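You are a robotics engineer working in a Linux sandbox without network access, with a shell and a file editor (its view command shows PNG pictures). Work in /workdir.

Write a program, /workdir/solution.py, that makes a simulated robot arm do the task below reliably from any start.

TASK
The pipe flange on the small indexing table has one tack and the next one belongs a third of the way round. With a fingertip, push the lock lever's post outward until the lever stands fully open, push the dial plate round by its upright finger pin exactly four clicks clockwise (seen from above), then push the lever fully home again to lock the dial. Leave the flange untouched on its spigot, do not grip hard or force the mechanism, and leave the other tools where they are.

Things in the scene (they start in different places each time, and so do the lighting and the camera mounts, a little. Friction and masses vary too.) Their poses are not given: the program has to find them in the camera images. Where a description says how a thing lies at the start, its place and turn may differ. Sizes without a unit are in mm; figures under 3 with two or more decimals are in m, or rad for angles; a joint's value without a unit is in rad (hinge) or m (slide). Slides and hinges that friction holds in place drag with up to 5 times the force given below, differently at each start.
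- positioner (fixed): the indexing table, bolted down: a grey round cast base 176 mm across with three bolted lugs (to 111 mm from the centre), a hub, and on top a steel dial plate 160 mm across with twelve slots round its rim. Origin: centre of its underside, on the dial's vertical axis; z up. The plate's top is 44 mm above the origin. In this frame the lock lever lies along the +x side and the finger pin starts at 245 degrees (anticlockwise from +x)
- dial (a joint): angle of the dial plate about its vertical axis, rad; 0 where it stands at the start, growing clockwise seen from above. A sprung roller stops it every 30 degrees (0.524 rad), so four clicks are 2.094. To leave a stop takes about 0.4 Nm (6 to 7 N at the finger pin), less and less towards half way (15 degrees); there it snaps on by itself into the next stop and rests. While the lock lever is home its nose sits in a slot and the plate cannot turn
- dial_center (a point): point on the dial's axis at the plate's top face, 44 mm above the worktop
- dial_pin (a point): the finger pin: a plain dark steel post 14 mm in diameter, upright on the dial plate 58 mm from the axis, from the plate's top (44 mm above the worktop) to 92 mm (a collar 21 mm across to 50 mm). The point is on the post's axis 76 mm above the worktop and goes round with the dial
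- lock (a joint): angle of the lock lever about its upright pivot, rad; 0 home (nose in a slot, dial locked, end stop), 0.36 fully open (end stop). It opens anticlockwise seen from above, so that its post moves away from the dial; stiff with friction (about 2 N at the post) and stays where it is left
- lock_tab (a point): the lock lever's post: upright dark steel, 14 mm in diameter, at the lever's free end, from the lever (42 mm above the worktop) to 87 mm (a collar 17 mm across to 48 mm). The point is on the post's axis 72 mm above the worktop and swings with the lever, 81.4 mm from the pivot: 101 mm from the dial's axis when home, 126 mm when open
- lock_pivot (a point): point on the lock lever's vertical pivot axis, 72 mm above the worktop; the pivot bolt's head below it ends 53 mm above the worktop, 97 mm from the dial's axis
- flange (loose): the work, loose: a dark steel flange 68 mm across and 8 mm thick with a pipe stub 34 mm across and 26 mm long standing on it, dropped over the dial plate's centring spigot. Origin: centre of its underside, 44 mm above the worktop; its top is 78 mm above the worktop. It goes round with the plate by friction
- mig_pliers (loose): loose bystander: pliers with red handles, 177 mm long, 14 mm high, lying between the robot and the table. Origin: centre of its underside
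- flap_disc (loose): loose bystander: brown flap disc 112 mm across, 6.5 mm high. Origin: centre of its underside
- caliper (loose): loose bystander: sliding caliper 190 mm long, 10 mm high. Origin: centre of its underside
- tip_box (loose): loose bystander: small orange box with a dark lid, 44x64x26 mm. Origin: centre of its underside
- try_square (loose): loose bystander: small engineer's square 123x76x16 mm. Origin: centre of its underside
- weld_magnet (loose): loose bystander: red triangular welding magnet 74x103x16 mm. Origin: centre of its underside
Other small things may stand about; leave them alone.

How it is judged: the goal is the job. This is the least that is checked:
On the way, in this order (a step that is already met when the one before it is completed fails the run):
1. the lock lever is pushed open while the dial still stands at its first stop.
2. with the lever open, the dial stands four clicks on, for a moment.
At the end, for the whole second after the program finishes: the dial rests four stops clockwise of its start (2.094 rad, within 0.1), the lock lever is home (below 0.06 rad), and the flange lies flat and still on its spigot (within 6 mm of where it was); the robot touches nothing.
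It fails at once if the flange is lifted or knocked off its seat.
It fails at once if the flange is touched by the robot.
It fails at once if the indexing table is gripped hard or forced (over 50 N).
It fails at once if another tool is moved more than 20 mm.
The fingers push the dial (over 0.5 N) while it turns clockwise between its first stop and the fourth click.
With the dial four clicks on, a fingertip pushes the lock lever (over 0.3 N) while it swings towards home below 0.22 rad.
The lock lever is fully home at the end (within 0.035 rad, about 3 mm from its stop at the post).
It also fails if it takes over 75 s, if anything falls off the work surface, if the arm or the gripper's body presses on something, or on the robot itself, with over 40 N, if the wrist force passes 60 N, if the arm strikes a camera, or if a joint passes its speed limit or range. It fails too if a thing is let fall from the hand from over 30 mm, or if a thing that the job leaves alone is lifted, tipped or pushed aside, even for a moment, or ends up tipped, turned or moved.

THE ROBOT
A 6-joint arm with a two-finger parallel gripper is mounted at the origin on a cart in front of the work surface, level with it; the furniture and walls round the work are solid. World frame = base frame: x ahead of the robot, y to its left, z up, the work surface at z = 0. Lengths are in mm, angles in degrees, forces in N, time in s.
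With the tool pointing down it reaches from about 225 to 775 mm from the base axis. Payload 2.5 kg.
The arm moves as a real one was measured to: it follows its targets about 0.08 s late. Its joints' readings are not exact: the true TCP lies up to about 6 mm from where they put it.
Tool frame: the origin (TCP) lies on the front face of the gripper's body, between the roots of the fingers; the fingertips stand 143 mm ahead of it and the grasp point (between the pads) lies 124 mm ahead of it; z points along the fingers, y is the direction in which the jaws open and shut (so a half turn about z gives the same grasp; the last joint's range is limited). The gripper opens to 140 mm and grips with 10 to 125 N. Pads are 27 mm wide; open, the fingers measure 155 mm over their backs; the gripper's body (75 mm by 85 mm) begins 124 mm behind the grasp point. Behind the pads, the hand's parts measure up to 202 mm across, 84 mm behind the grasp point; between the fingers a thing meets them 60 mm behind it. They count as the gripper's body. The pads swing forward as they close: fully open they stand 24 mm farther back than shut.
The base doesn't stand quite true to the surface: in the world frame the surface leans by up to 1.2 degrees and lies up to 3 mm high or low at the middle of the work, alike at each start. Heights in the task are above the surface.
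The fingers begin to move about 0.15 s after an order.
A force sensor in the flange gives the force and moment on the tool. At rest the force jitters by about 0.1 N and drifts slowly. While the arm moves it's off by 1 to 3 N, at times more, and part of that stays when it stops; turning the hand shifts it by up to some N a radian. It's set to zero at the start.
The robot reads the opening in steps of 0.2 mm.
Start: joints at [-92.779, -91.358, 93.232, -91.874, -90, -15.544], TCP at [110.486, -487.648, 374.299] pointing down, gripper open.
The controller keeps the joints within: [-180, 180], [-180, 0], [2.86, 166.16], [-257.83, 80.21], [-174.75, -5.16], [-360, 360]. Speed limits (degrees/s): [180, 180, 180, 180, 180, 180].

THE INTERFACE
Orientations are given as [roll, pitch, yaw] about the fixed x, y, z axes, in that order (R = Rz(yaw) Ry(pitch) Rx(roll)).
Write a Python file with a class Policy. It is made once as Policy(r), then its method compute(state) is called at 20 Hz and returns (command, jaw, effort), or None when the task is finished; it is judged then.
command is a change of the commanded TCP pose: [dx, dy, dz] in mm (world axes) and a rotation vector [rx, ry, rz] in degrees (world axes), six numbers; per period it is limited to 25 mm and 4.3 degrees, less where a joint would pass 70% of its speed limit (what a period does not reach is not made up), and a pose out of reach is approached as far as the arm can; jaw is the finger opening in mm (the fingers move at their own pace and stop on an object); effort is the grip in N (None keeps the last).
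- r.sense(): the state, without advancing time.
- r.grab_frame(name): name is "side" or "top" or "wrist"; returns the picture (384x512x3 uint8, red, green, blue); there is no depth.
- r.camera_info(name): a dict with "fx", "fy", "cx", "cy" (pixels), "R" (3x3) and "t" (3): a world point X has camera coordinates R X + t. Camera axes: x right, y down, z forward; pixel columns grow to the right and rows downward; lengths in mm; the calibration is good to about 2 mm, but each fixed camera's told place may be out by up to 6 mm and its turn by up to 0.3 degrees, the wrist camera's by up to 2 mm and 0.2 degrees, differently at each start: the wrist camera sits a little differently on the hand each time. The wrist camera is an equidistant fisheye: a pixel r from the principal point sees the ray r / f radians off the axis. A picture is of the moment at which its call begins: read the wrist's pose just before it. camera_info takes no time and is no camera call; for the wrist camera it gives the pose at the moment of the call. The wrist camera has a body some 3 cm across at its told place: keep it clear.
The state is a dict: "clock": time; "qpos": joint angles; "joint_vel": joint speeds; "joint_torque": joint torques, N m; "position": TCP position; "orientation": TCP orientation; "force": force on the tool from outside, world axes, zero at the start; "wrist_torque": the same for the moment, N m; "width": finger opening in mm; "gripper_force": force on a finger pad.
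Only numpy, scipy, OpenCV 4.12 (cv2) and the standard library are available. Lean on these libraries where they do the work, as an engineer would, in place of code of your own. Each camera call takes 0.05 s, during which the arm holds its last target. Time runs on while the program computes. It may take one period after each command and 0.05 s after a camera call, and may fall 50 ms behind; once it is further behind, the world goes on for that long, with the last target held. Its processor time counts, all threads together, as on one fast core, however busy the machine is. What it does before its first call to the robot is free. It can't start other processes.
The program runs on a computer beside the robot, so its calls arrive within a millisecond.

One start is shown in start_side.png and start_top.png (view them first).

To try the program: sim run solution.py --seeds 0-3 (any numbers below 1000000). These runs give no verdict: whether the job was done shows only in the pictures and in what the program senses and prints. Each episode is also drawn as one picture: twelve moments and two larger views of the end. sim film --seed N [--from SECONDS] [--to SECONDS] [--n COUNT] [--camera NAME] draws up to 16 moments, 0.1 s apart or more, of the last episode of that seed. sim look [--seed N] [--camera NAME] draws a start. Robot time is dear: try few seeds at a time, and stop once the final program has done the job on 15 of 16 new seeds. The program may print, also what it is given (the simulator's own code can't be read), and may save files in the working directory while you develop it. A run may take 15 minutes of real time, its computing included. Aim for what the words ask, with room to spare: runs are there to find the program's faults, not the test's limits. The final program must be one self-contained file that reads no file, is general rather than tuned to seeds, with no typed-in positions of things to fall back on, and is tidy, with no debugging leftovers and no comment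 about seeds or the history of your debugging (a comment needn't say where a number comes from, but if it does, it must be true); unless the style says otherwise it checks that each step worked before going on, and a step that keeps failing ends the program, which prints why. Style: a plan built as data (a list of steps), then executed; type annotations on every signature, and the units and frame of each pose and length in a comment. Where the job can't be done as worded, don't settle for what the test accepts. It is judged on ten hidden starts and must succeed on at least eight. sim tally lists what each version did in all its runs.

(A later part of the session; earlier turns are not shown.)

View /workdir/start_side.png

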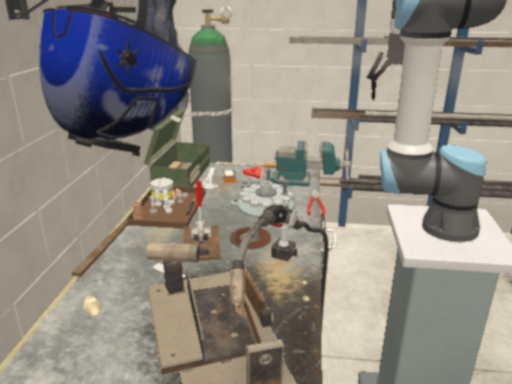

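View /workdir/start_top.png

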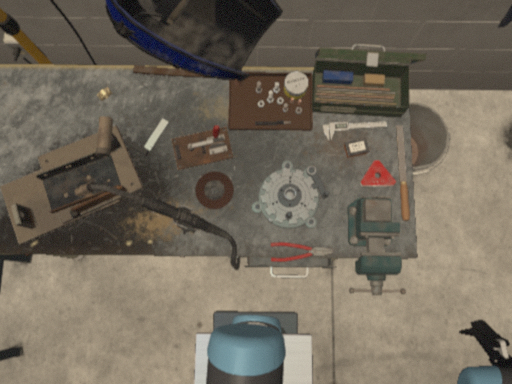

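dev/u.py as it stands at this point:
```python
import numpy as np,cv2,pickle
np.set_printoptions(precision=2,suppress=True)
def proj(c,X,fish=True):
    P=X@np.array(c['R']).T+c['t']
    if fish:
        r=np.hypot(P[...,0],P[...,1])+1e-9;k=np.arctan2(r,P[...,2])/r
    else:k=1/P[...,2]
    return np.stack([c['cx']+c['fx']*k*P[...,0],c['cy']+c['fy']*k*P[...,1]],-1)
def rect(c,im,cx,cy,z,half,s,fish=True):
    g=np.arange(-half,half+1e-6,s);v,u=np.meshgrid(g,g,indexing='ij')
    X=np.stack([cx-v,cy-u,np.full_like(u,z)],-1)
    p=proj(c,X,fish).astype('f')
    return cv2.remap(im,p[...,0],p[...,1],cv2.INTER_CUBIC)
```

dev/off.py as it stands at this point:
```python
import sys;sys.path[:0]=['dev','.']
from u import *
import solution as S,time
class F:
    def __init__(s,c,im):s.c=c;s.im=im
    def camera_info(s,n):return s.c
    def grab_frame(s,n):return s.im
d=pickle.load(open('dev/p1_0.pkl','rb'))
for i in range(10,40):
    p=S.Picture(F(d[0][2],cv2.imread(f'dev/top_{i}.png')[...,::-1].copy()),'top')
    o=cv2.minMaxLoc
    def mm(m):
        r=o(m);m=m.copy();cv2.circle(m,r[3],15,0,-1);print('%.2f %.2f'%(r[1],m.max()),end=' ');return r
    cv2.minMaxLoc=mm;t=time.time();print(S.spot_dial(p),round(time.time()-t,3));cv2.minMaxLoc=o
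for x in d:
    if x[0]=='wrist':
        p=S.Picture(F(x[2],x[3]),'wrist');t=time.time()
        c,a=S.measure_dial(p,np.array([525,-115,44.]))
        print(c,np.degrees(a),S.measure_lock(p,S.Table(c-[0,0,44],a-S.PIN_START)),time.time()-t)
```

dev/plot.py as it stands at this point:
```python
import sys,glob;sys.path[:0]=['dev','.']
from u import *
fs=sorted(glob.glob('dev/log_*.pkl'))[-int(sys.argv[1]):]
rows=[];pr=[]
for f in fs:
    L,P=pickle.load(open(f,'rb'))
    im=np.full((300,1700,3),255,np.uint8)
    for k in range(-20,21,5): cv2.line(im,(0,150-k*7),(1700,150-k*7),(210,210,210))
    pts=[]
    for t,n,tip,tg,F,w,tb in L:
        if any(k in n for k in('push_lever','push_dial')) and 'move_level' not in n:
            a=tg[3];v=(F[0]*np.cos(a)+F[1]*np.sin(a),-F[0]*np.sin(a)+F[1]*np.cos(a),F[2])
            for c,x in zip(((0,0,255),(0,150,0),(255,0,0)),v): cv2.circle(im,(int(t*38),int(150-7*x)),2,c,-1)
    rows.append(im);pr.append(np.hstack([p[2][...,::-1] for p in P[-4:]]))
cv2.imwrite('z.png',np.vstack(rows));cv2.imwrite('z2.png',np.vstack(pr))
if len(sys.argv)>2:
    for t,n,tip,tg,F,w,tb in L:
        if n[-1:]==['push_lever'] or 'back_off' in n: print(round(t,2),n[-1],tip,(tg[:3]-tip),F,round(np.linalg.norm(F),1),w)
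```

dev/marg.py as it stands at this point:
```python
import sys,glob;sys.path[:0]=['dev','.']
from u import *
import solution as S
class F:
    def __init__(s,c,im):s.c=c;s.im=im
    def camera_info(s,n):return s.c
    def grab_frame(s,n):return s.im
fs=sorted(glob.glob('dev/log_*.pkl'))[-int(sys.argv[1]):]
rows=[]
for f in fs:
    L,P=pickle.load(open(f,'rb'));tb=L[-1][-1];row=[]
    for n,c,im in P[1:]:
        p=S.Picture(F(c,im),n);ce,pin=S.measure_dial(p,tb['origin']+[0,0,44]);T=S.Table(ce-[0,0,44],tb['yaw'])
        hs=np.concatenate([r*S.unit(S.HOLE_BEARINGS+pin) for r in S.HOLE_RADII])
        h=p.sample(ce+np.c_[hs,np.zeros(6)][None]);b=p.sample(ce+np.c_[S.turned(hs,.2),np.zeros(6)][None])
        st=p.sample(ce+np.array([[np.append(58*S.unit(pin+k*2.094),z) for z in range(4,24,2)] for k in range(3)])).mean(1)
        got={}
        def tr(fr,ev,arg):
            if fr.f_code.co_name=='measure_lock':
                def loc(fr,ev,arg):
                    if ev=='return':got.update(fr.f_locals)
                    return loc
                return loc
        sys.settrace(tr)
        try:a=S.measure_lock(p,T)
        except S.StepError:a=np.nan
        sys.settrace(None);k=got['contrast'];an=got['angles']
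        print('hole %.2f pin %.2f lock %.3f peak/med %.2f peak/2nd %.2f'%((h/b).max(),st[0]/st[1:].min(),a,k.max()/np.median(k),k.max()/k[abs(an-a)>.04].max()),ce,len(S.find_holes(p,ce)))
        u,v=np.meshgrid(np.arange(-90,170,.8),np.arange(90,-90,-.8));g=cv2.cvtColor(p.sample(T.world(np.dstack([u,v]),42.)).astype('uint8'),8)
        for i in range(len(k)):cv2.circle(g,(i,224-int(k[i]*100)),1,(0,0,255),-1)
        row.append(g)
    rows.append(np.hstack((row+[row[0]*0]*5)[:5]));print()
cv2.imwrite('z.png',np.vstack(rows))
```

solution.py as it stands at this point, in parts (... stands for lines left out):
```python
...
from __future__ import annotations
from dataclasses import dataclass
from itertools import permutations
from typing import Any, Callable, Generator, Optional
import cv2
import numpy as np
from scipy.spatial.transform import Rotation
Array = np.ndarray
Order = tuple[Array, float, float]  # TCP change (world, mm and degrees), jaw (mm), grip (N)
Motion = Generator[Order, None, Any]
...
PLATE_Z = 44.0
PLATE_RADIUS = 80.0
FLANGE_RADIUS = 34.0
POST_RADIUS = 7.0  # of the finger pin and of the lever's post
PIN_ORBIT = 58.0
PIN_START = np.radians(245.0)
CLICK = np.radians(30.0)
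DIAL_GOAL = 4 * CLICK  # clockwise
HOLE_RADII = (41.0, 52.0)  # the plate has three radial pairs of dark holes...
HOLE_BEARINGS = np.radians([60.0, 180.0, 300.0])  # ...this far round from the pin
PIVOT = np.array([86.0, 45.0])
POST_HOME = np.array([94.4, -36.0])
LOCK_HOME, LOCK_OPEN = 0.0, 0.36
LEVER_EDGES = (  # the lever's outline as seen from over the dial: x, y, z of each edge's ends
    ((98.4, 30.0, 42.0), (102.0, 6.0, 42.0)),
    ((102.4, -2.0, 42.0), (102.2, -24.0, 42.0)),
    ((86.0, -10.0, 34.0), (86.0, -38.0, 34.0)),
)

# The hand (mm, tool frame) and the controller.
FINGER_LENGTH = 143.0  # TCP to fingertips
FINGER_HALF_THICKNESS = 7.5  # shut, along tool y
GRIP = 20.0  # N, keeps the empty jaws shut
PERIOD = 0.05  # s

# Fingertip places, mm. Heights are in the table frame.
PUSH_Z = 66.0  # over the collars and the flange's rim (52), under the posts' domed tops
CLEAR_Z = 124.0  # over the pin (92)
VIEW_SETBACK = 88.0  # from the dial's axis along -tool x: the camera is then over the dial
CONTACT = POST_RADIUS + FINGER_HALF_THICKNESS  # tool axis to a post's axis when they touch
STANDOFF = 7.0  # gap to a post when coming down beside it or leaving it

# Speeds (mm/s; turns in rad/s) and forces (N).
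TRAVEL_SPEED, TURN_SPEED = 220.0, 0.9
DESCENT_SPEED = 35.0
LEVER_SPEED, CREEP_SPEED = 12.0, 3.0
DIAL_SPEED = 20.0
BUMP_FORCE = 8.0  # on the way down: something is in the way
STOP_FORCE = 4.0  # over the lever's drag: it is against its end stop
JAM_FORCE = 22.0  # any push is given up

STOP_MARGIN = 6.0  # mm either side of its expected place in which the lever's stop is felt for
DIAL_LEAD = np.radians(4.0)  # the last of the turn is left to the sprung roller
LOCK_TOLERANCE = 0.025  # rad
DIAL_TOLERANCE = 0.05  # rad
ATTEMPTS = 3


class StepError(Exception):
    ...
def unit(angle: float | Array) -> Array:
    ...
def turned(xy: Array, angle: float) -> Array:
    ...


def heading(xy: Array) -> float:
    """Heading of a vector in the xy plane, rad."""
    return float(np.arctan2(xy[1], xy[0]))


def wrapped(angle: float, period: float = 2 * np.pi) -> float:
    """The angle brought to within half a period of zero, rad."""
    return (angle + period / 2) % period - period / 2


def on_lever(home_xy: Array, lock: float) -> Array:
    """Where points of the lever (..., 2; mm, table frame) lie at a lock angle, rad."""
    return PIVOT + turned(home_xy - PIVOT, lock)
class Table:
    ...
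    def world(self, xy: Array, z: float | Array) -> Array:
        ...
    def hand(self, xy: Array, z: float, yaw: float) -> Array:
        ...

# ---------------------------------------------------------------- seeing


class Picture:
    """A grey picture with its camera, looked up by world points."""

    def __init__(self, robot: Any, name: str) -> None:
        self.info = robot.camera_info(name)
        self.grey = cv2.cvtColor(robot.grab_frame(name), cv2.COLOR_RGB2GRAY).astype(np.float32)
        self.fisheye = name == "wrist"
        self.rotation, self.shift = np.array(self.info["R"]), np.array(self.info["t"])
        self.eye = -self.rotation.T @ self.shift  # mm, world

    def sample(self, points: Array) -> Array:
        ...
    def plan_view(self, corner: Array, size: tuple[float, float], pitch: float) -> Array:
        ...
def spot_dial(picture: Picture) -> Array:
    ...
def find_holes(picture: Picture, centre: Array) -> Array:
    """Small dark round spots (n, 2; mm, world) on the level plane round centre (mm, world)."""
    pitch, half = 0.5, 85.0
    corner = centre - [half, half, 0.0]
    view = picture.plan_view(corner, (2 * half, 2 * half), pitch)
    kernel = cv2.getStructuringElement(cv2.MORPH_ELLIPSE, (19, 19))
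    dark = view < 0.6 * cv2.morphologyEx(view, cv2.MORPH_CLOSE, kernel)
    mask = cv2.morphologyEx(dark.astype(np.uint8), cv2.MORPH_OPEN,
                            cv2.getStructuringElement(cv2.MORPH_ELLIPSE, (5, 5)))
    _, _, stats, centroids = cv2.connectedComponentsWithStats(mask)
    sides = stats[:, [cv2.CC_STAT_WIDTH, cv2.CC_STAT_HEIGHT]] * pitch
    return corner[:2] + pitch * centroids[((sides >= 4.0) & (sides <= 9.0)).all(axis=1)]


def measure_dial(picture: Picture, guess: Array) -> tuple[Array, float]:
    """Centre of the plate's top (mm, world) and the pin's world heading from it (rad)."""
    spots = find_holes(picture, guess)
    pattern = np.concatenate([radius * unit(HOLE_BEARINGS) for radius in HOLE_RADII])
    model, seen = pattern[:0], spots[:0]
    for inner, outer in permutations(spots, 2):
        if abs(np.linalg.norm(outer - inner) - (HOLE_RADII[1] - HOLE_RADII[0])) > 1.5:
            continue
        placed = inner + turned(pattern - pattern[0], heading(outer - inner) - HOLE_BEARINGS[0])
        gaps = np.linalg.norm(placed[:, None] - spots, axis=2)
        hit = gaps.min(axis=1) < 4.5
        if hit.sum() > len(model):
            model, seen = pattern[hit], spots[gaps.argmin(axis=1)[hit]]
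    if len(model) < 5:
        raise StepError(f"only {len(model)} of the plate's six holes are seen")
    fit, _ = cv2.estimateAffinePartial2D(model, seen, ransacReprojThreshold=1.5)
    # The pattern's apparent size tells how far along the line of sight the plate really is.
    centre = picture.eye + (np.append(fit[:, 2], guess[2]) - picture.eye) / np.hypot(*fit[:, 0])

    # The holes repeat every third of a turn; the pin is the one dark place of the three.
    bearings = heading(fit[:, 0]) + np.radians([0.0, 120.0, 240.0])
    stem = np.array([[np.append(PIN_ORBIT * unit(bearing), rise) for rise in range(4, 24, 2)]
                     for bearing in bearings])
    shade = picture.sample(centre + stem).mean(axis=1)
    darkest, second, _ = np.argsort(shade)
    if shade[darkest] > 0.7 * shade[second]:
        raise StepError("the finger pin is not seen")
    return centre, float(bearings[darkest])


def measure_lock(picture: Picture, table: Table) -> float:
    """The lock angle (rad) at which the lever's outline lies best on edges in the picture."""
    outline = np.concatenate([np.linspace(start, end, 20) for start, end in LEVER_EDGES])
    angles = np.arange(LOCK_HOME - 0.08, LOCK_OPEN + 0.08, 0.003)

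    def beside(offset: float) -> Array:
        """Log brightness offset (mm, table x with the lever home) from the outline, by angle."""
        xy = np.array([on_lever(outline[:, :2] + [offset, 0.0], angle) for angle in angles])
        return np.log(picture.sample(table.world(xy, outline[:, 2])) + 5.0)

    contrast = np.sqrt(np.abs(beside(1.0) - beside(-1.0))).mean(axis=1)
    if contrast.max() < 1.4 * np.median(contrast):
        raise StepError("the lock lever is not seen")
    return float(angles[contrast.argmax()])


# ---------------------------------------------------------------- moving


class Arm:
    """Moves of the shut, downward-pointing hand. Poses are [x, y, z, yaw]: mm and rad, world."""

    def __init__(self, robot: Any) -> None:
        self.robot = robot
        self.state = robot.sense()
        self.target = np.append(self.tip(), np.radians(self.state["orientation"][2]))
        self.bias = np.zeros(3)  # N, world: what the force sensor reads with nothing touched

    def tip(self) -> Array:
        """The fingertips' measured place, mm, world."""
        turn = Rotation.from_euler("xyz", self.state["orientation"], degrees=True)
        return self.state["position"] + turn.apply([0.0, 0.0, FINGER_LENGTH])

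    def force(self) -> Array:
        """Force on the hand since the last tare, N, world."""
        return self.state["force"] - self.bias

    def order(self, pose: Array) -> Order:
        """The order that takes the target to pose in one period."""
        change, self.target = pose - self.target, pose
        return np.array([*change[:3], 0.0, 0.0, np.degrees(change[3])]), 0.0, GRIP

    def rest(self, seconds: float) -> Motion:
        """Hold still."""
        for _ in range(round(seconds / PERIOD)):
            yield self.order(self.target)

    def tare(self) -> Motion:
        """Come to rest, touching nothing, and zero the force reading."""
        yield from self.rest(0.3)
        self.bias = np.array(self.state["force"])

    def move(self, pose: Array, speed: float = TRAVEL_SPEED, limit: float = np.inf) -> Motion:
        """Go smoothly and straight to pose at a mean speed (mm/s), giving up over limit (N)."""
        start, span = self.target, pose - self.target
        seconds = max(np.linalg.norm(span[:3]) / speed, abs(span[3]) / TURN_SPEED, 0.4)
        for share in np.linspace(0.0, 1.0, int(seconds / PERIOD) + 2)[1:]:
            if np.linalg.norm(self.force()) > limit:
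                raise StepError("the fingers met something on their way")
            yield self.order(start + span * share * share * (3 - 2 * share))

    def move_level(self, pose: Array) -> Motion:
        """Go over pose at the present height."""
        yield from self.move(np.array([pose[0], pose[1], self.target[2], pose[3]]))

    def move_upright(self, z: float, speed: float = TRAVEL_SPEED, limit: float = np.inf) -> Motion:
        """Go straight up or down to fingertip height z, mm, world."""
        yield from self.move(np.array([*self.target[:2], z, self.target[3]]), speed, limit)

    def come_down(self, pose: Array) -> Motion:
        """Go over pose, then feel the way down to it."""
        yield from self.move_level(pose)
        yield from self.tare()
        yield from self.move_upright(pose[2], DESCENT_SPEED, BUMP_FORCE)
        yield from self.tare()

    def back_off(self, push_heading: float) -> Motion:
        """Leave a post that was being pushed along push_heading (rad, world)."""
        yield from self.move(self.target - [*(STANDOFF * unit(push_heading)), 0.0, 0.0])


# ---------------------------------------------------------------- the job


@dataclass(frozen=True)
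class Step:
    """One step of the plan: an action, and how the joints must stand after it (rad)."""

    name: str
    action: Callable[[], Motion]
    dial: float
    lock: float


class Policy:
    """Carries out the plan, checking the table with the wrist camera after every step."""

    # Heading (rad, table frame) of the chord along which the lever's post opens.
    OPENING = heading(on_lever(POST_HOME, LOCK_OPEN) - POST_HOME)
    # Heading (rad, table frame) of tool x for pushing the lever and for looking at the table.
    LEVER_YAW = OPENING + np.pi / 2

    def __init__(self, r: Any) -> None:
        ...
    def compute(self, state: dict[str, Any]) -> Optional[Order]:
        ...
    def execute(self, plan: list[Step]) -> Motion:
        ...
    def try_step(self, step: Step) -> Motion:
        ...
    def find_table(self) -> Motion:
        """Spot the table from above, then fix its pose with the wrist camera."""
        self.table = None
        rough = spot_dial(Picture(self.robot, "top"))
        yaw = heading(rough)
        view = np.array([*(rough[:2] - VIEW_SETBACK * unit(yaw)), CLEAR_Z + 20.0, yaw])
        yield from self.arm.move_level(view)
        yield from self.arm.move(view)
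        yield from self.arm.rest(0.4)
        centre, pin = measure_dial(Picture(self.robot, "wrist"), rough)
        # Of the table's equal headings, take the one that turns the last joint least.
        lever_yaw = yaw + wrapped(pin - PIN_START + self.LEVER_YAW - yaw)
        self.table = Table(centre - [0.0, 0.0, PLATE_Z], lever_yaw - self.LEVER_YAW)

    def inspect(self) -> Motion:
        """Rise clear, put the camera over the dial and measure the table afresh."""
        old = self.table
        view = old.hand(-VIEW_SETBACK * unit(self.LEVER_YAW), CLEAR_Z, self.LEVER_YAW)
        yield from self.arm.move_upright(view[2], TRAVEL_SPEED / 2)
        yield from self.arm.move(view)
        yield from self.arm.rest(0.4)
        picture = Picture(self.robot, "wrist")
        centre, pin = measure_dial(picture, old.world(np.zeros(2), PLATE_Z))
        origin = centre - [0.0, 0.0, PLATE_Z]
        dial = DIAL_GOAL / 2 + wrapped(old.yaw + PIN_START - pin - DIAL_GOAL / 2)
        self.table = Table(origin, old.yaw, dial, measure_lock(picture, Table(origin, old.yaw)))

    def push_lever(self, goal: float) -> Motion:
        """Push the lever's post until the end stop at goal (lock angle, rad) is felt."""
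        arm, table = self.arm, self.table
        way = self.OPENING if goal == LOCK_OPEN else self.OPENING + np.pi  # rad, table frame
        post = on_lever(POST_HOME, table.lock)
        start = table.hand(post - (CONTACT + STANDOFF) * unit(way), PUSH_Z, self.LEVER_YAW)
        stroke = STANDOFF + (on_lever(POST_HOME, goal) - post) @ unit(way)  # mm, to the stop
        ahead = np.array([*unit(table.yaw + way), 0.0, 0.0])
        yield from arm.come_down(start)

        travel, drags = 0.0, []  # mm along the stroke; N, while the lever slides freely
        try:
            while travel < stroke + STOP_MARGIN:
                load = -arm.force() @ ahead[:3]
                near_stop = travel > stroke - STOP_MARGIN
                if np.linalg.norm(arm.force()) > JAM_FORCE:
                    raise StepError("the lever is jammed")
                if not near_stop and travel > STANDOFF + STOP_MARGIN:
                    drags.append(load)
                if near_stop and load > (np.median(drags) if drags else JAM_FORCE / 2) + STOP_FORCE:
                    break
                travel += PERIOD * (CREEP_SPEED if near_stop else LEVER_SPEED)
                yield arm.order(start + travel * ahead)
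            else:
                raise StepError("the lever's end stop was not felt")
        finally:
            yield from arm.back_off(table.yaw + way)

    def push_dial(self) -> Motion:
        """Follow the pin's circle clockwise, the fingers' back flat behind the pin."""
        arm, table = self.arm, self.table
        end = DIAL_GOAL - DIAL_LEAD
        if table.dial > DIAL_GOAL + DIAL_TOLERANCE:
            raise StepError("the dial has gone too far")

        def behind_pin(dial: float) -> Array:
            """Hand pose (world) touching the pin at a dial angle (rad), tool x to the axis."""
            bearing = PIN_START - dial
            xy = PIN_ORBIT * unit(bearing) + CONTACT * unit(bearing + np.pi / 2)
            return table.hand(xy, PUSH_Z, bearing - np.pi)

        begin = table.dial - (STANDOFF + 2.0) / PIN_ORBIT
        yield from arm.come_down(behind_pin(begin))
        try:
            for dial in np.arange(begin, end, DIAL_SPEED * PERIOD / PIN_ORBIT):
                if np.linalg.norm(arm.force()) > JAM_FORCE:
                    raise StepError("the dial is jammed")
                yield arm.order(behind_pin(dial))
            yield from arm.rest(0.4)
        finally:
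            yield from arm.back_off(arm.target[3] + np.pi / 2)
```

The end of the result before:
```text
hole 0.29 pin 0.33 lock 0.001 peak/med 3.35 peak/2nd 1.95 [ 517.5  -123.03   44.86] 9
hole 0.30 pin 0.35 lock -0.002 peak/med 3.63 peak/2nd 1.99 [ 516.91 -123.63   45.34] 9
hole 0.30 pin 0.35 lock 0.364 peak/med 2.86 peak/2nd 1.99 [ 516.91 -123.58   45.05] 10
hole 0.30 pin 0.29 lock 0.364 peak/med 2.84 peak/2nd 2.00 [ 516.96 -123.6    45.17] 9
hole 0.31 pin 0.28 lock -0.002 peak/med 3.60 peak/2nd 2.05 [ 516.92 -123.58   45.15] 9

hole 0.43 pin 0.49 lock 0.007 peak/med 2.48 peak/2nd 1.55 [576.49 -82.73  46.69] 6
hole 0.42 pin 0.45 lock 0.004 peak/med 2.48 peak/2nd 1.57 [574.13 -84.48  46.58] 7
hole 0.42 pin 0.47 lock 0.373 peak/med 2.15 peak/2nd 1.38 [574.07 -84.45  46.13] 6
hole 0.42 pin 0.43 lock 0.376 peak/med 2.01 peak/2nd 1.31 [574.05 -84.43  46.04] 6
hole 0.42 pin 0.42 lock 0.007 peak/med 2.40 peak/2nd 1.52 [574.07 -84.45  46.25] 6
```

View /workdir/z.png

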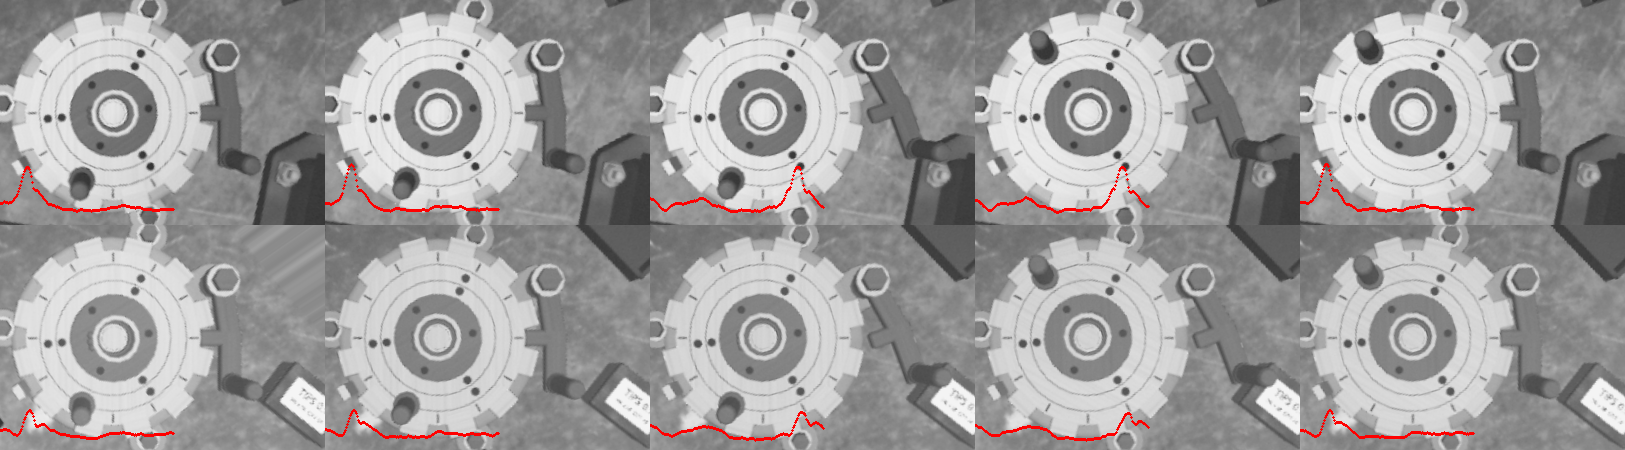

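```bash
cd /workdir; cat > dev/b.py <<'E'
import sys,glob;sys.path[:0]=['dev','.']
from u import *
import solution as S
class F:
    def __init__(s,c,im):s.c=c;s.im=im
    def camera_info(s,n):return s.c
    def grab_frame(s,n):return s.im
fs=sorted(glob.glob('dev/log_*.pkl'))[-2:]
rows=[]
for f in fs:
    L,P=pickle.load(open(f,'rb'));tb=L[-1][-1];row=[]
    for (n,c,im),a in zip(P[2:6],(0,.36,.36,0)):
        p=S.Picture(F(c,im),n);ce,pin=S.measure_dial(p,tb['origin']+[0,0,44]);T=S.Table(ce-[0,0,44],tb['yaw'])
        u,v=np.meshgrid(np.arange(60,120,.15),np.arange(45,-55,-.15));g=p.sample(T.world(S.on_lever(np.dstack([u,v]),a),42.))
        for y in (25,12,-15,-25): print(a,y,g[int((45-y)/.15)-15:int((45-y)/.15)+15].mean(0)[np.round((np.arange(77,91)-60)/.15).astype(int)].astype(int))
        g=cv2.cvtColor(cv2.convertScaleAbs(g,alpha=2,beta=-100),8)
        for gx in range(60,130,10):
            for gy in range(-50,41,10): cv2.circle(g,(int((gx-60)/.15),int((45-gy)/.15)),2,(0,0,255) if gy else (255,0,0),-1)
        row.append(g)
    rows.append(np.hstack(row))
cv2.imwrite('z.png',np.vstack(rows))
E
python3 dev/b.py
```

View /workdir/z.png

```text
0 25 [181 180 157  97  73  91 103 112 115 113 111 110 111 111]
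0 12 [211 208 199 166 119  82  76  91 105 112 115 112 111 111]
0 -15 [216 209 175 147 140 139 129  86  73  91 106 111 113 114]
0 -25 [153 136 139 141 142 140 126  92  76  92 107 113 113 113]
0.36 25 [132 132 110  83  73  87 101 111 114 113 111 110 110 111]
0.36 12 [138 137 138 137 122  80  71  87 104 112 114 112 111 110]
0.36 -15 [145 147 153 154 152 148 129  88  72  86 104 107 109 111]
0.36 -25 [150 144 140 138 138 134 122  84  72  88 101 108 111 111]
0.36 25 [133 133 106  79  72  88 102 110 114 111 110 109 110 110]
0.36 12 [138 136 138 136 119  81  70  89 104 111 114 112 110 110]
0.36 -15 [146 147 151 153 153 147 126  84  71  87 104 109 111 111]
0.36 -25 [149 144 139 138 138 133 119  83  69  88 102 109 111 111]
0 25 [171 174 157  97  73  90 103 112 114 113 111 109 110 110]
0 12 [211 210 202 176 114  81  74  91 106 112 115 112 110 111]
0 -15 [215 209 178 143 137 138 129  91  73  90 106 111 112 113]
0 -25 [157 132 138 140 142 139 123  89  76  92 105 112 113 114]
0 25 [181 171 155 115  86  97 111 123 129 129 129 126 124 124]
0 12 [201 203 202 193 142 103  86  97 114 123 128 129 130 127]
0 -15 [210 211 194 163 142 139 138 111  87  92 112 125 128 129]
0 -25 [175 136 130 131 132 131 128 110  88  94 112 124 128 129]
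0.36 25 [133 135 127 105  85  90 106 119 126 127 128 126 124 124]
0.36 12 [133 133 133 133 126 105  83  91 107 119 126 128 129 127]
0.36 -15 [143 140 139 138 139 145 149 123  91  85  99 116 127 127]
0.36 -25 [152 153 153 153 154 155 152 128  88  87 100 118 127 126]
0.36 25 [135 135 130 107  85  90 106 119 125 127 128 126 124 123]
0.36 12 [133 134 134 133 129 109  84  91 106 118 126 128 129 128]
0.36 -15 [143 140 139 139 140 146 150 122  91  85  99 117 127 126]
0.36 -25 [152 154 154 154 154 154 150 128  89  86 100 118 128 127]
0 25 [193 170 158 128  89  95 109 122 127 129 129 127 124 124]
0 12 [203 204 203 188 147 108  88  97 113 123 128 130 130 128]
0 -15 [209 209 190 158 141 141 141 116  88  91 111 125 129 127]
0 -25 [168 134 129 130 131 131 128 110  90  93 111 125 128 128]
```

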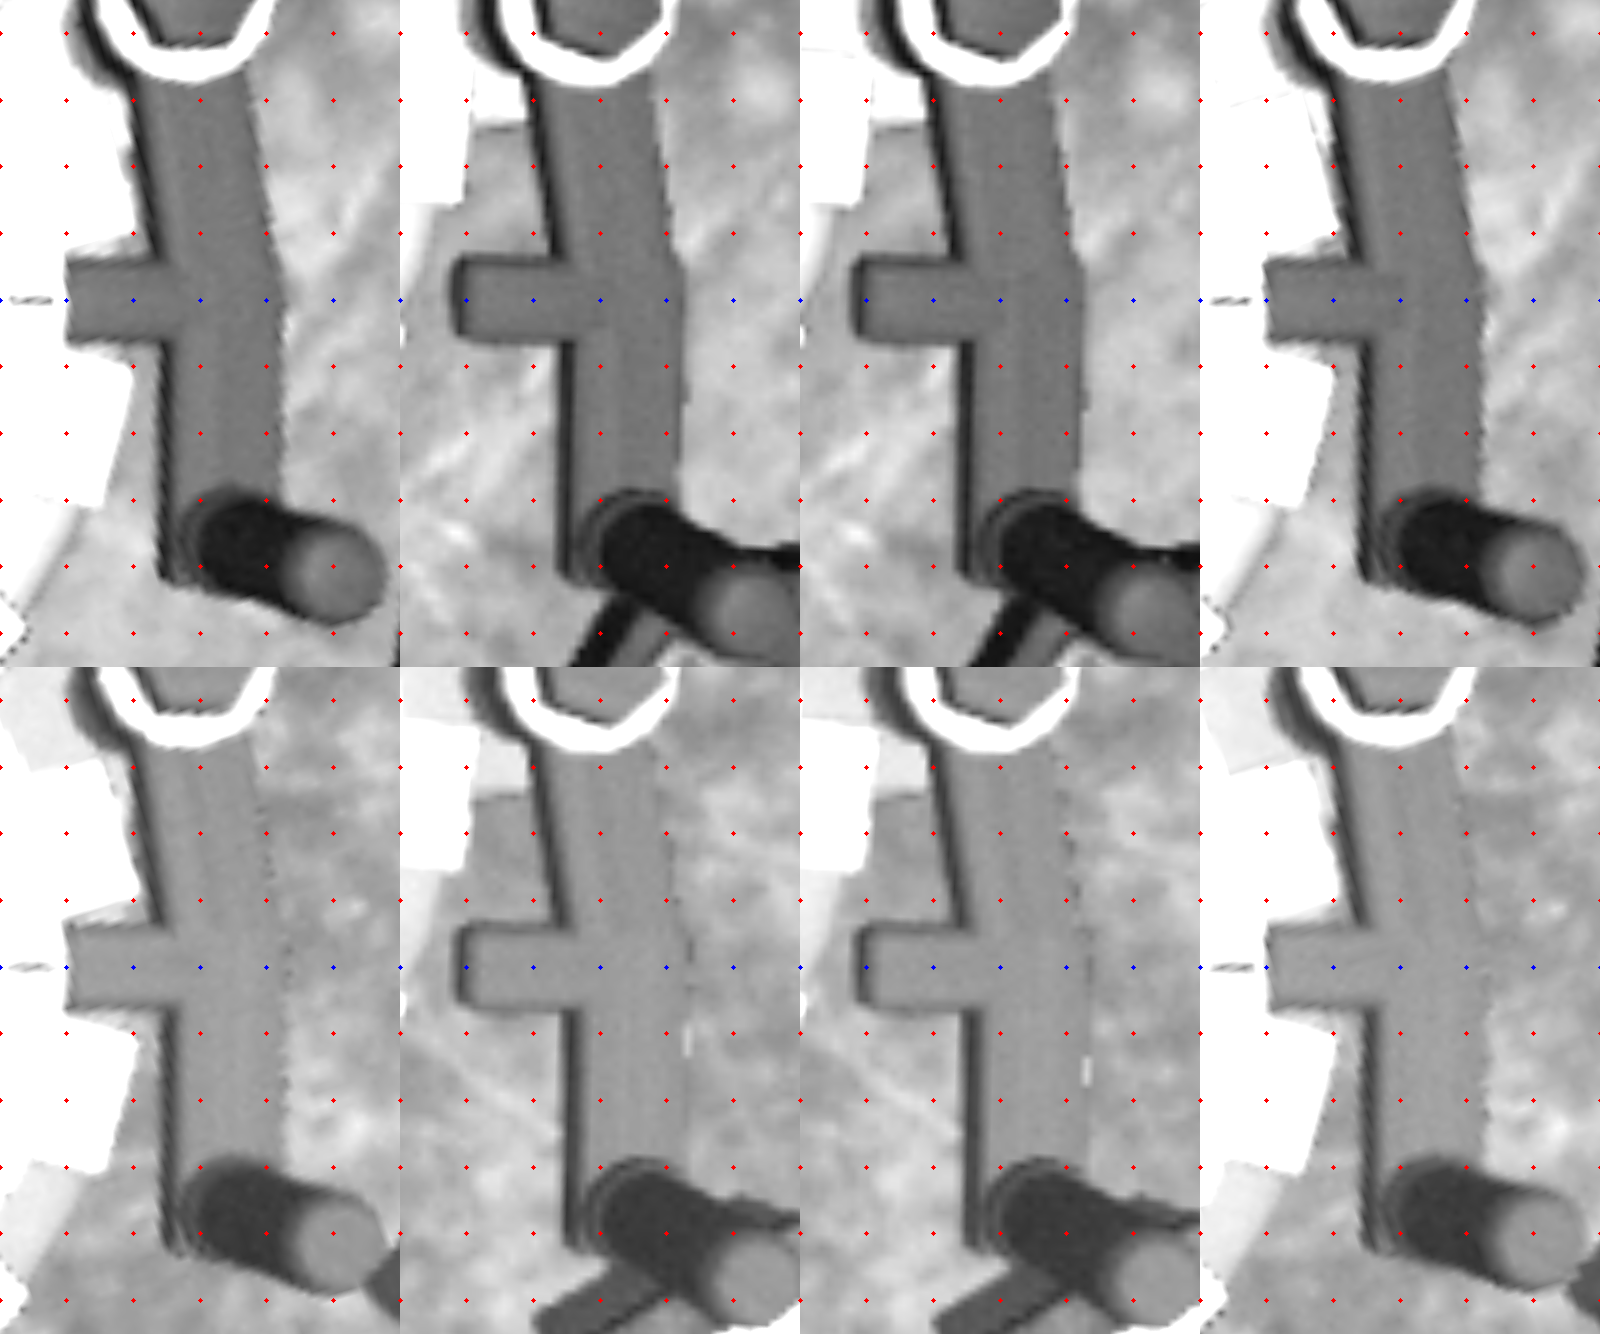

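```bash
cd /workdir; python3 - <<'E'
s=open('solution.py').read()
def rep(a,b):
    global s
    assert s.count(a)==1,a
    s=s.replace(a,b)
def between(a,b,new):
    global s
    i=s.index(a);j=s.index(b,i) if b else len(s)
    s=s[:i]+new+s[j:]
between('LEVER_EDGES = (','\n# The hand (mm','''LEVER_LENGTH = float(np.linalg.norm(POST_HOME - PIVOT))
LEVER_FLANK = (  # mid-line of the lever's side that faces the dial: x, y, z of each stretch's ends
    ((82.2, 25.0, 38.0), (84.3, 9.0, 38.0)),
    ((86.2, -9.0, 38.0), (86.2, -32.0, 38.0)),
)
''')
rep('''the camera is then over the dial
''','''the camera is then over the dial
VIEW_SHIFTS = (0.0, -20.0, 20.0)  # along tool y: where to look from, until a picture is clear
''')
rep('JAM_FORCE = 22.0  # any push is given up','JAM_FORCE = 26.0  # any push is given up')
between('STOP_MARGIN =','DIAL_LEAD','''FULL_DRAG = 10.0  # the most that the lever's friction takes

STOP_WINDOW = (-4.0, 9.0)  # mm of the post's travel about its end stop, in which that is felt for
''')
rep('''    dark = view < 0.6 * cv2.morphologyEx(view, cv2.MORPH_CLOSE, kernel)
''','''    around, darkest = cv2.morphologyEx(view, cv2.MORPH_CLOSE, kernel), cv2.erode(view, kernel)
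    dark = view < np.minimum((around + darkest) / 2, 0.85 * around)
''')
between('def measure_lock','\n\n# ---------------------------------------------------------------- moving','''def measure_lock(picture: Picture, table: Table) -> float:
    """The lock angle (rad) at which the lever's shaded flank lies on a dark line in the picture."""
    flank = np.concatenate([np.linspace(start, end, 24) for start, end in LEVER_FLANK])
    angles = np.arange(LOCK_HOME - 0.08, LOCK_OPEN + 0.08, 0.002)

    def beside(offset: float) -> Array:
        """Brightness offset (mm, table x with the lever home) from the flank, a row per angle."""
        xy = np.array([on_lever(flank[:, :2] + [offset, 0.0], angle) for angle in angles])
        return picture.sample(table.world(xy, flank[:, 2])) + 1.0

    depth = np.clip(1.0 - beside(0.0) / np.minimum(beside(-2.5), beside(2.5)), 0.0, 0.4).mean(axis=1)
    if depth.max() < 0.08:
        raise StepError("the lock lever is not seen")
    return float(angles[depth.argmax()])
''')
between('    def come_down','\n\n# ---------------------------------------------------------------- the job','''    def push(self, start: Array, side: float, stroke: Motion) -> Motion:
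        """Feel the way down to start, run stroke towards side (+1, -1) of tool y, and back off."""
        yield from self.move_level(start)
        yield from self.tare()
        yield from self.move_upright(start[2], DESCENT_SPEED, BUMP_FORCE)
        yield from self.tare()
        fault = None
        try:
            yield from stroke
        except StepError as error:
            fault = error
        yield from self.move(self.target - [*(STANDOFF * side * self.across()), 0.0, 0.0])
        if fault is not None:
            raise fault

    def press_to(self, pose: Array) -> Order:
        """The next order of a push, unless the force has grown too great."""
        if np.linalg.norm(self.force()) > JAM_FORCE:
            raise StepError("the mechanism is jammed")
        return self.order(pose)
''')
rep('''    def force(self)''','''    def across(self) -> Array:
        """Direction of tool y in the world's xy plane."""
        return unit(self.target[3] - np.pi / 2)

    def force(self)''')
between('    # Heading (rad, table frame) of the chord','    def __init__(self, r','''    # Heading (rad, table frame) of tool x for looking at the table: along the half-open lever.
    VIEW_YAW = heading(PIVOT - POST_HOME) + LOCK_OPEN / 2

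''')
between('        # Of the table','    def inspect','''        # Of the table's equal headings, take the one that turns the last joint least.
        view_yaw = yaw + wrapped(pin - PIN_START + self.VIEW_YAW - yaw)
        self.table = Table(centre - [0.0, 0.0, PLATE_Z], view_yaw - self.VIEW_YAW)

''')
between('    def inspect',None,'''    def inspect(self) -> Motion:
        """Rise clear, put the camera over the dial and measure the table afresh."""
        fault = None
        for shift in VIEW_SHIFTS:
            place = turned(np.array([-VIEW_SETBACK, -shift]), self.VIEW_YAW)
            view = self.table.hand(place, CLEAR_Z, self.VIEW_YAW)
            yield from self.arm.move_upright(view[2], TRAVEL_SPEED / 2)
            yield from self.arm.move(view)
            yield from self.arm.rest(0.4)
            try:
                self.table = measure_table(Picture(self.robot, "wrist"), self.table)
                return
            except StepError as error:
                fault = error
        raise fault

    def push_lever(self, goal: float) -> Motion:
        """Follow the post's arc until the end stop at goal (lock angle, rad) is felt."""
        arm, table = self.arm, self.table
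        side = 1.0 if goal == LOCK_OPEN else -1.0  # tool +y points away from the dial
        to_stop = side * (goal - table.lock) * LEVER_LENGTH  # mm of the post's travel

        def behind_post(travel: float) -> Array:
            """Hand pose (world) touching the post after travel (mm), tool x to the pivot."""
            post = on_lever(POST_HOME, table.lock + side * travel / LEVER_LENGTH)
            yaw = heading(PIVOT - post)
            return table.hand(post - side * CONTACT * unit(yaw - np.pi / 2), PUSH_Z, yaw)

        def stroke() -> Motion:
            """Slide the lever, learning its drag, then creep on until the load rises over that."""
            travel, drags = -STANDOFF, []
            while travel < to_stop + STOP_WINDOW[1]:
                load = -side * arm.force()[:2] @ arm.across()
                near_stop = travel > to_stop + STOP_WINDOW[0]
                if near_stop and load > (np.median(drags) if drags else FULL_DRAG) + STOP_FORCE:
                    return
                if not near_stop and travel > STANDOFF:
                    drags.append(load)
                travel += PERIOD * (CREEP_SPEED if near_stop else LEVER_SPEED)
                yield arm.press_to(behind_post(travel))
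            raise StepError("the lever's end stop was not felt")

        yield from arm.push(behind_post(-STANDOFF), side, stroke())

    def push_dial(self) -> Motion:
        """Follow the pin's circle clockwise until the dial drops into its fourth stop."""
        arm, table = self.arm, self.table
        if table.dial > DIAL_GOAL + DIAL_TOLERANCE:
            raise StepError("the dial has gone too far")
        angles = np.arange(table.dial - STANDOFF / PIN_ORBIT, DIAL_GOAL - DIAL_LEAD,
                           DIAL_SPEED * PERIOD / PIN_ORBIT)

        def behind_pin(dial: float) -> Array:
            """Hand pose (world) touching the pin at a dial angle (rad), tool x to the axis."""
            bearing = PIN_START - dial
            xy = PIN_ORBIT * unit(bearing) + CONTACT * unit(bearing + np.pi / 2)
            return table.hand(xy, PUSH_Z, bearing - np.pi)

        def stroke() -> Motion:
            """Sweep the arc, and let the dial settle."""
            for angle in angles:
                yield arm.press_to(behind_pin(angle))
            yield from arm.rest(0.4)

        yield from arm.push(behind_pin(angles[0]), -1.0, stroke())
''')
rep('''

# ---------------------------------------------------------------- moving''','''

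def measure_table(picture: Picture, last: Table) -> Table:
    """The table's place and joints as a wrist picture shows them; its heading is kept."""
    centre, pin = measure_dial(picture, last.world(np.zeros(2), PLATE_Z))
    origin = centre - [0.0, 0.0, PLATE_Z]
    dial = DIAL_GOAL / 2 + wrapped(last.yaw + PIN_START - pin - DIAL_GOAL / 2)
    return Table(origin, last.yaw, dial, measure_lock(picture, Table(origin, last.yaw)))


# ---------------------------------------------------------------- moving''')
rep('''def wrapped(angle: float, period: float = 2 * np.pi) -> float:
    """The angle brought to within half a period of zero, rad."""
    return (angle + period / 2) % period - period / 2''','''def wrapped(angle: float) -> float:
    """The angle brought to within half a turn of zero, rad."""
    return (angle + np.pi) % (2 * np.pi) - np.pi''')
rep('shade[darkest] > 0.7 *','shade[darkest] > 0.8 *')
open('solution.py','w').write(s)
E
sed -i "s/got\['contrast'\]/got['depth']/; s/k.max()\/np.median(k),/k.max(),/; s/peak\/med/peak/; s/k\[i\]\*100/k[i]*250/" dev/marg.py
python3 dev/marg.py 2; python3 dev/off.py | tail -6; cat solution.py dev/tail.py > dev/logged.py; sim run dev/logged.py --seeds 2-5 && python3 dev/marg.py 4 && cp z.png z3.png && python3 dev/plot.py 4
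```

View /workdir/z.png

View /workdir/z3.png

```text
hole 0.29 pin 0.33 lock 0.000 peak 0.34 peak/2nd 4.06 [ 517.46 -123.04   44.96] 10
hole 0.30 pin 0.35 lock 0.000 peak 0.32 peak/2nd 4.19 [ 516.89 -123.61   45.15] 10
hole 0.30 pin 0.35 lock 0.362 peak 0.33 peak/2nd 3.86 [ 516.93 -123.56   45.24] 10
hole 0.30 pin 0.29 lock 0.364 peak 0.33 peak/2nd 4.55 [ 516.96 -123.65   45.  ] 10
hole 0.31 pin 0.29 lock -0.002 peak 0.32 peak/2nd 4.59 [ 516.96 -123.56   45.07] 9

hole 0.43 pin 0.49 lock 0.010 peak 0.28 peak/2nd 3.91 [576.51 -82.74  46.81] 9
hole 0.42 pin 0.46 lock 0.008 peak 0.28 peak/2nd 4.30 [574.06 -84.44  46.53] 11
hole 0.42 pin 0.48 lock 0.378 peak 0.29 peak/2nd 5.28 [574.06 -84.45  46.23] 11
hole 0.42 pin 0.43 lock 0.378 peak 0.29 peak/2nd 4.52 [574.04 -84.44  46.2 ] 11
hole 0.42 pin 0.42 lock 0.008 peak 0.28 peak/2nd 3.69 [574.08 -84.44  46.2 ] 10

[ 517.06 -123.78   43.72] 165.64733132327 0.006000000000000075 0.020535945892333984
[ 517.2  -123.97   44.5 ] 165.7016807819586 0.002000000000000071 0.022122859954833984
[ 516.29 -123.48   44.77] 165.8024504143596 0.004000000000000073 0.02203536033630371
[ 518.09 -124.52   44.54] 165.60493272726498 6.938893903907228e-17 0.022592544555664062
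[ 517.61 -123.57   44.87] 165.6854866923255 6.938893903907228e-17 0.022119760513305664
[ 518.39 -123.42   44.22] 165.72140363098038 0.006000000000000075 0.021821260452270508
seed 2: ran (39.8 s)
  peaks (forces smoothed over 0.04 s; joint_speed as a share of its limit): {'wrist_N': 16.88, 'joint_speed': 0.47}
  printed:
    find the table: done (dial -0.000, lock 0.006 rad)
    open the lock: done (dial -0.001, lock 0.376 rad)
    turn the dial: done (dial 2.095, lock 0.376 rad)
    shut the lock: done (dial 2.094, lock 0.006 rad)
    Table(origin=array([569.88996714, -77.96991932,   1.38246326]), yaw=np.float64(-0.7251631343686691), dial=np.float64(2.0940423040912046), lock=0.006000000000000075)
seed 3: ran (39.1 s)
  peaks (forces smoothed over 0.04 s; joint_speed as a share of its limit): {'wrist_N': 13.5, 'joint_speed': 0.47}
  printed:
    find the table: done (dial -0.001, lock 0.004 rad)
    open the lock: done (dial -0.001, lock 0.366 rad)
    turn the dial: done (dial 2.095, lock 0.366 rad)
    shut the lock: done (dial 2.096, lock 0.006 rad)
    Table(origin=array([494.43093301, -99.43263061,   1.05582377]), yaw=np.float64(-0.9419327028106717), dial=np.float64(2.095821591869937), lock=0.006000000000000075)
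seed 4: ran (38.7 s)
  peaks (forces smoothed over 0.04 s; joint_speed as a share of its limit): {'wrist_N': 10.13, 'joint_speed': 0.47}
  printed:
    find the table: done (dial -0.000, lock -0.004 rad)
    open the lock: done (dial 0.000, lock 0.364 rad)
    turn the dial: done (dial 2.095, lock 0.364 rad)
    shut the lock: done (dial 2.095, lock 0.000 rad)
    Table(origin=array([ 5.37247987e+02, -6.28840033e+01, -9.52933546e-02]), yaw=np.float64(-1.2080545830160292), dial=np.float64(2.0947022327860285), lock=6.938893903907228e-17)
seed 5: ran (39.05 s)
  peaks (forces smoothed over 0.04 s; joint_speed as a share of its limit): {'wrist_N': 15.34, 'joint_speed': 0.46}
  printed:
    find the table: done (dial -0.001, lock 0.000 rad)
    open the lock: done (dial -0.001, lock 0.364 rad)
    turn the dial: done (dial 2.092, lock 0.362 rad)
    shut the lock: done (dial 2.092, lock 0.000 rad)
    Table(origin=array([569.39676937, -89.75581113,   1.26767637]), yaw=np.float64(-1.2228798156580107), dial=np.float64(2.0915204064468256), lock=6.938893903907228e-17)
seed 2 drawn, picture: /workdir/pics/film_8_2.png
seed 3 drawn, picture: /workdir/pics/film_8_3.png
seed 4 drawn, picture: /workdir/pics/film_8_4.png
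seed 5 drawn, picture: /workdir/pics/film_8_5.png
4 run
hole 0.54 pin 0.39 lock 0.000 peak 0.40 peak/2nd 2.82 [569.98 -91.16  45.3 ] 6
hole 0.52 pin 0.33 lock 0.000 peak 0.39 peak/2nd 3.61 [569.35 -89.79  45.31] 6
hole 0.52 pin 0.34 lock 0.364 peak 0.40 peak/2nd 3.89 [569.42 -89.73  45.39] 8
hole 0.53 pin 0.31 lock 0.362 peak 0.40 peak/2nd 3.80 [569.4  -89.82  45.56] 7
hole 0.53 pin 0.30 lock 0.000 peak 0.40 peak/2nd 3.91 [569.41 -89.76  45.24] 6

hole 0.51 pin 0.33 lock 0.006 peak 0.39 peak/2nd 2.69 [495.59 -99.42  45.29] 10
hole 0.50 pin 0.32 lock 0.004 peak 0.38 peak/2nd 3.00 [494.42 -99.46  45.26] 8
hole 0.50 pin 0.32 lock 0.368 peak 0.39 peak/2nd 2.92 [494.46 -99.42  45.12] 9
hole 0.48 pin 0.26 lock 0.366 peak 0.39 peak/2nd 2.77 [494.44 -99.42  45.27] 9
hole 0.49 pin 0.26 lock 0.004 peak 0.38 peak/2nd 2.64 [494.43 -99.44  45.17] 9

hole 0.32 pin 0.34 lock 0.006 peak 0.36 peak/2nd 3.31 [569.62 -77.    46.02] 10
hole 0.33 pin 0.36 lock 0.006 peak 0.34 peak/2nd 3.10 [569.84 -77.93  45.7 ] 10
hole 0.34 pin 0.36 lock 0.376 peak 0.38 peak/2nd 3.14 [569.87 -77.97  45.39] 10
hole 0.34 pin 0.21 lock 0.376 peak 0.38 peak/2nd 3.41 [569.88 -77.95  45.47] 10
hole 0.34 pin 0.21 lock 0.006 peak 0.33 peak/2nd 2.85 [569.88 -77.94  45.43] 12

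hole 0.43 pin 0.51 lock 0.000 peak 0.34 peak/2nd 4.03 [538.27 -63.19  44.21] 9
hole 0.43 pin 0.44 lock -0.002 peak 0.31 peak/2nd 4.66 [537.17 -62.98  44.22] 9
hole 0.45 pin 0.45 lock 0.362 peak 0.35 peak/2nd 5.42 [537.27 -62.89  44.24] 9
hole 0.43 pin 0.34 lock 0.364 peak 0.36 peak/2nd 4.97 [537.23 -62.95  44.07] 10
hole 0.44 pin 0.34 lock 0.000 peak 0.32 peak/2nd 4.48 [537.26 -62.88  43.88] 9
```

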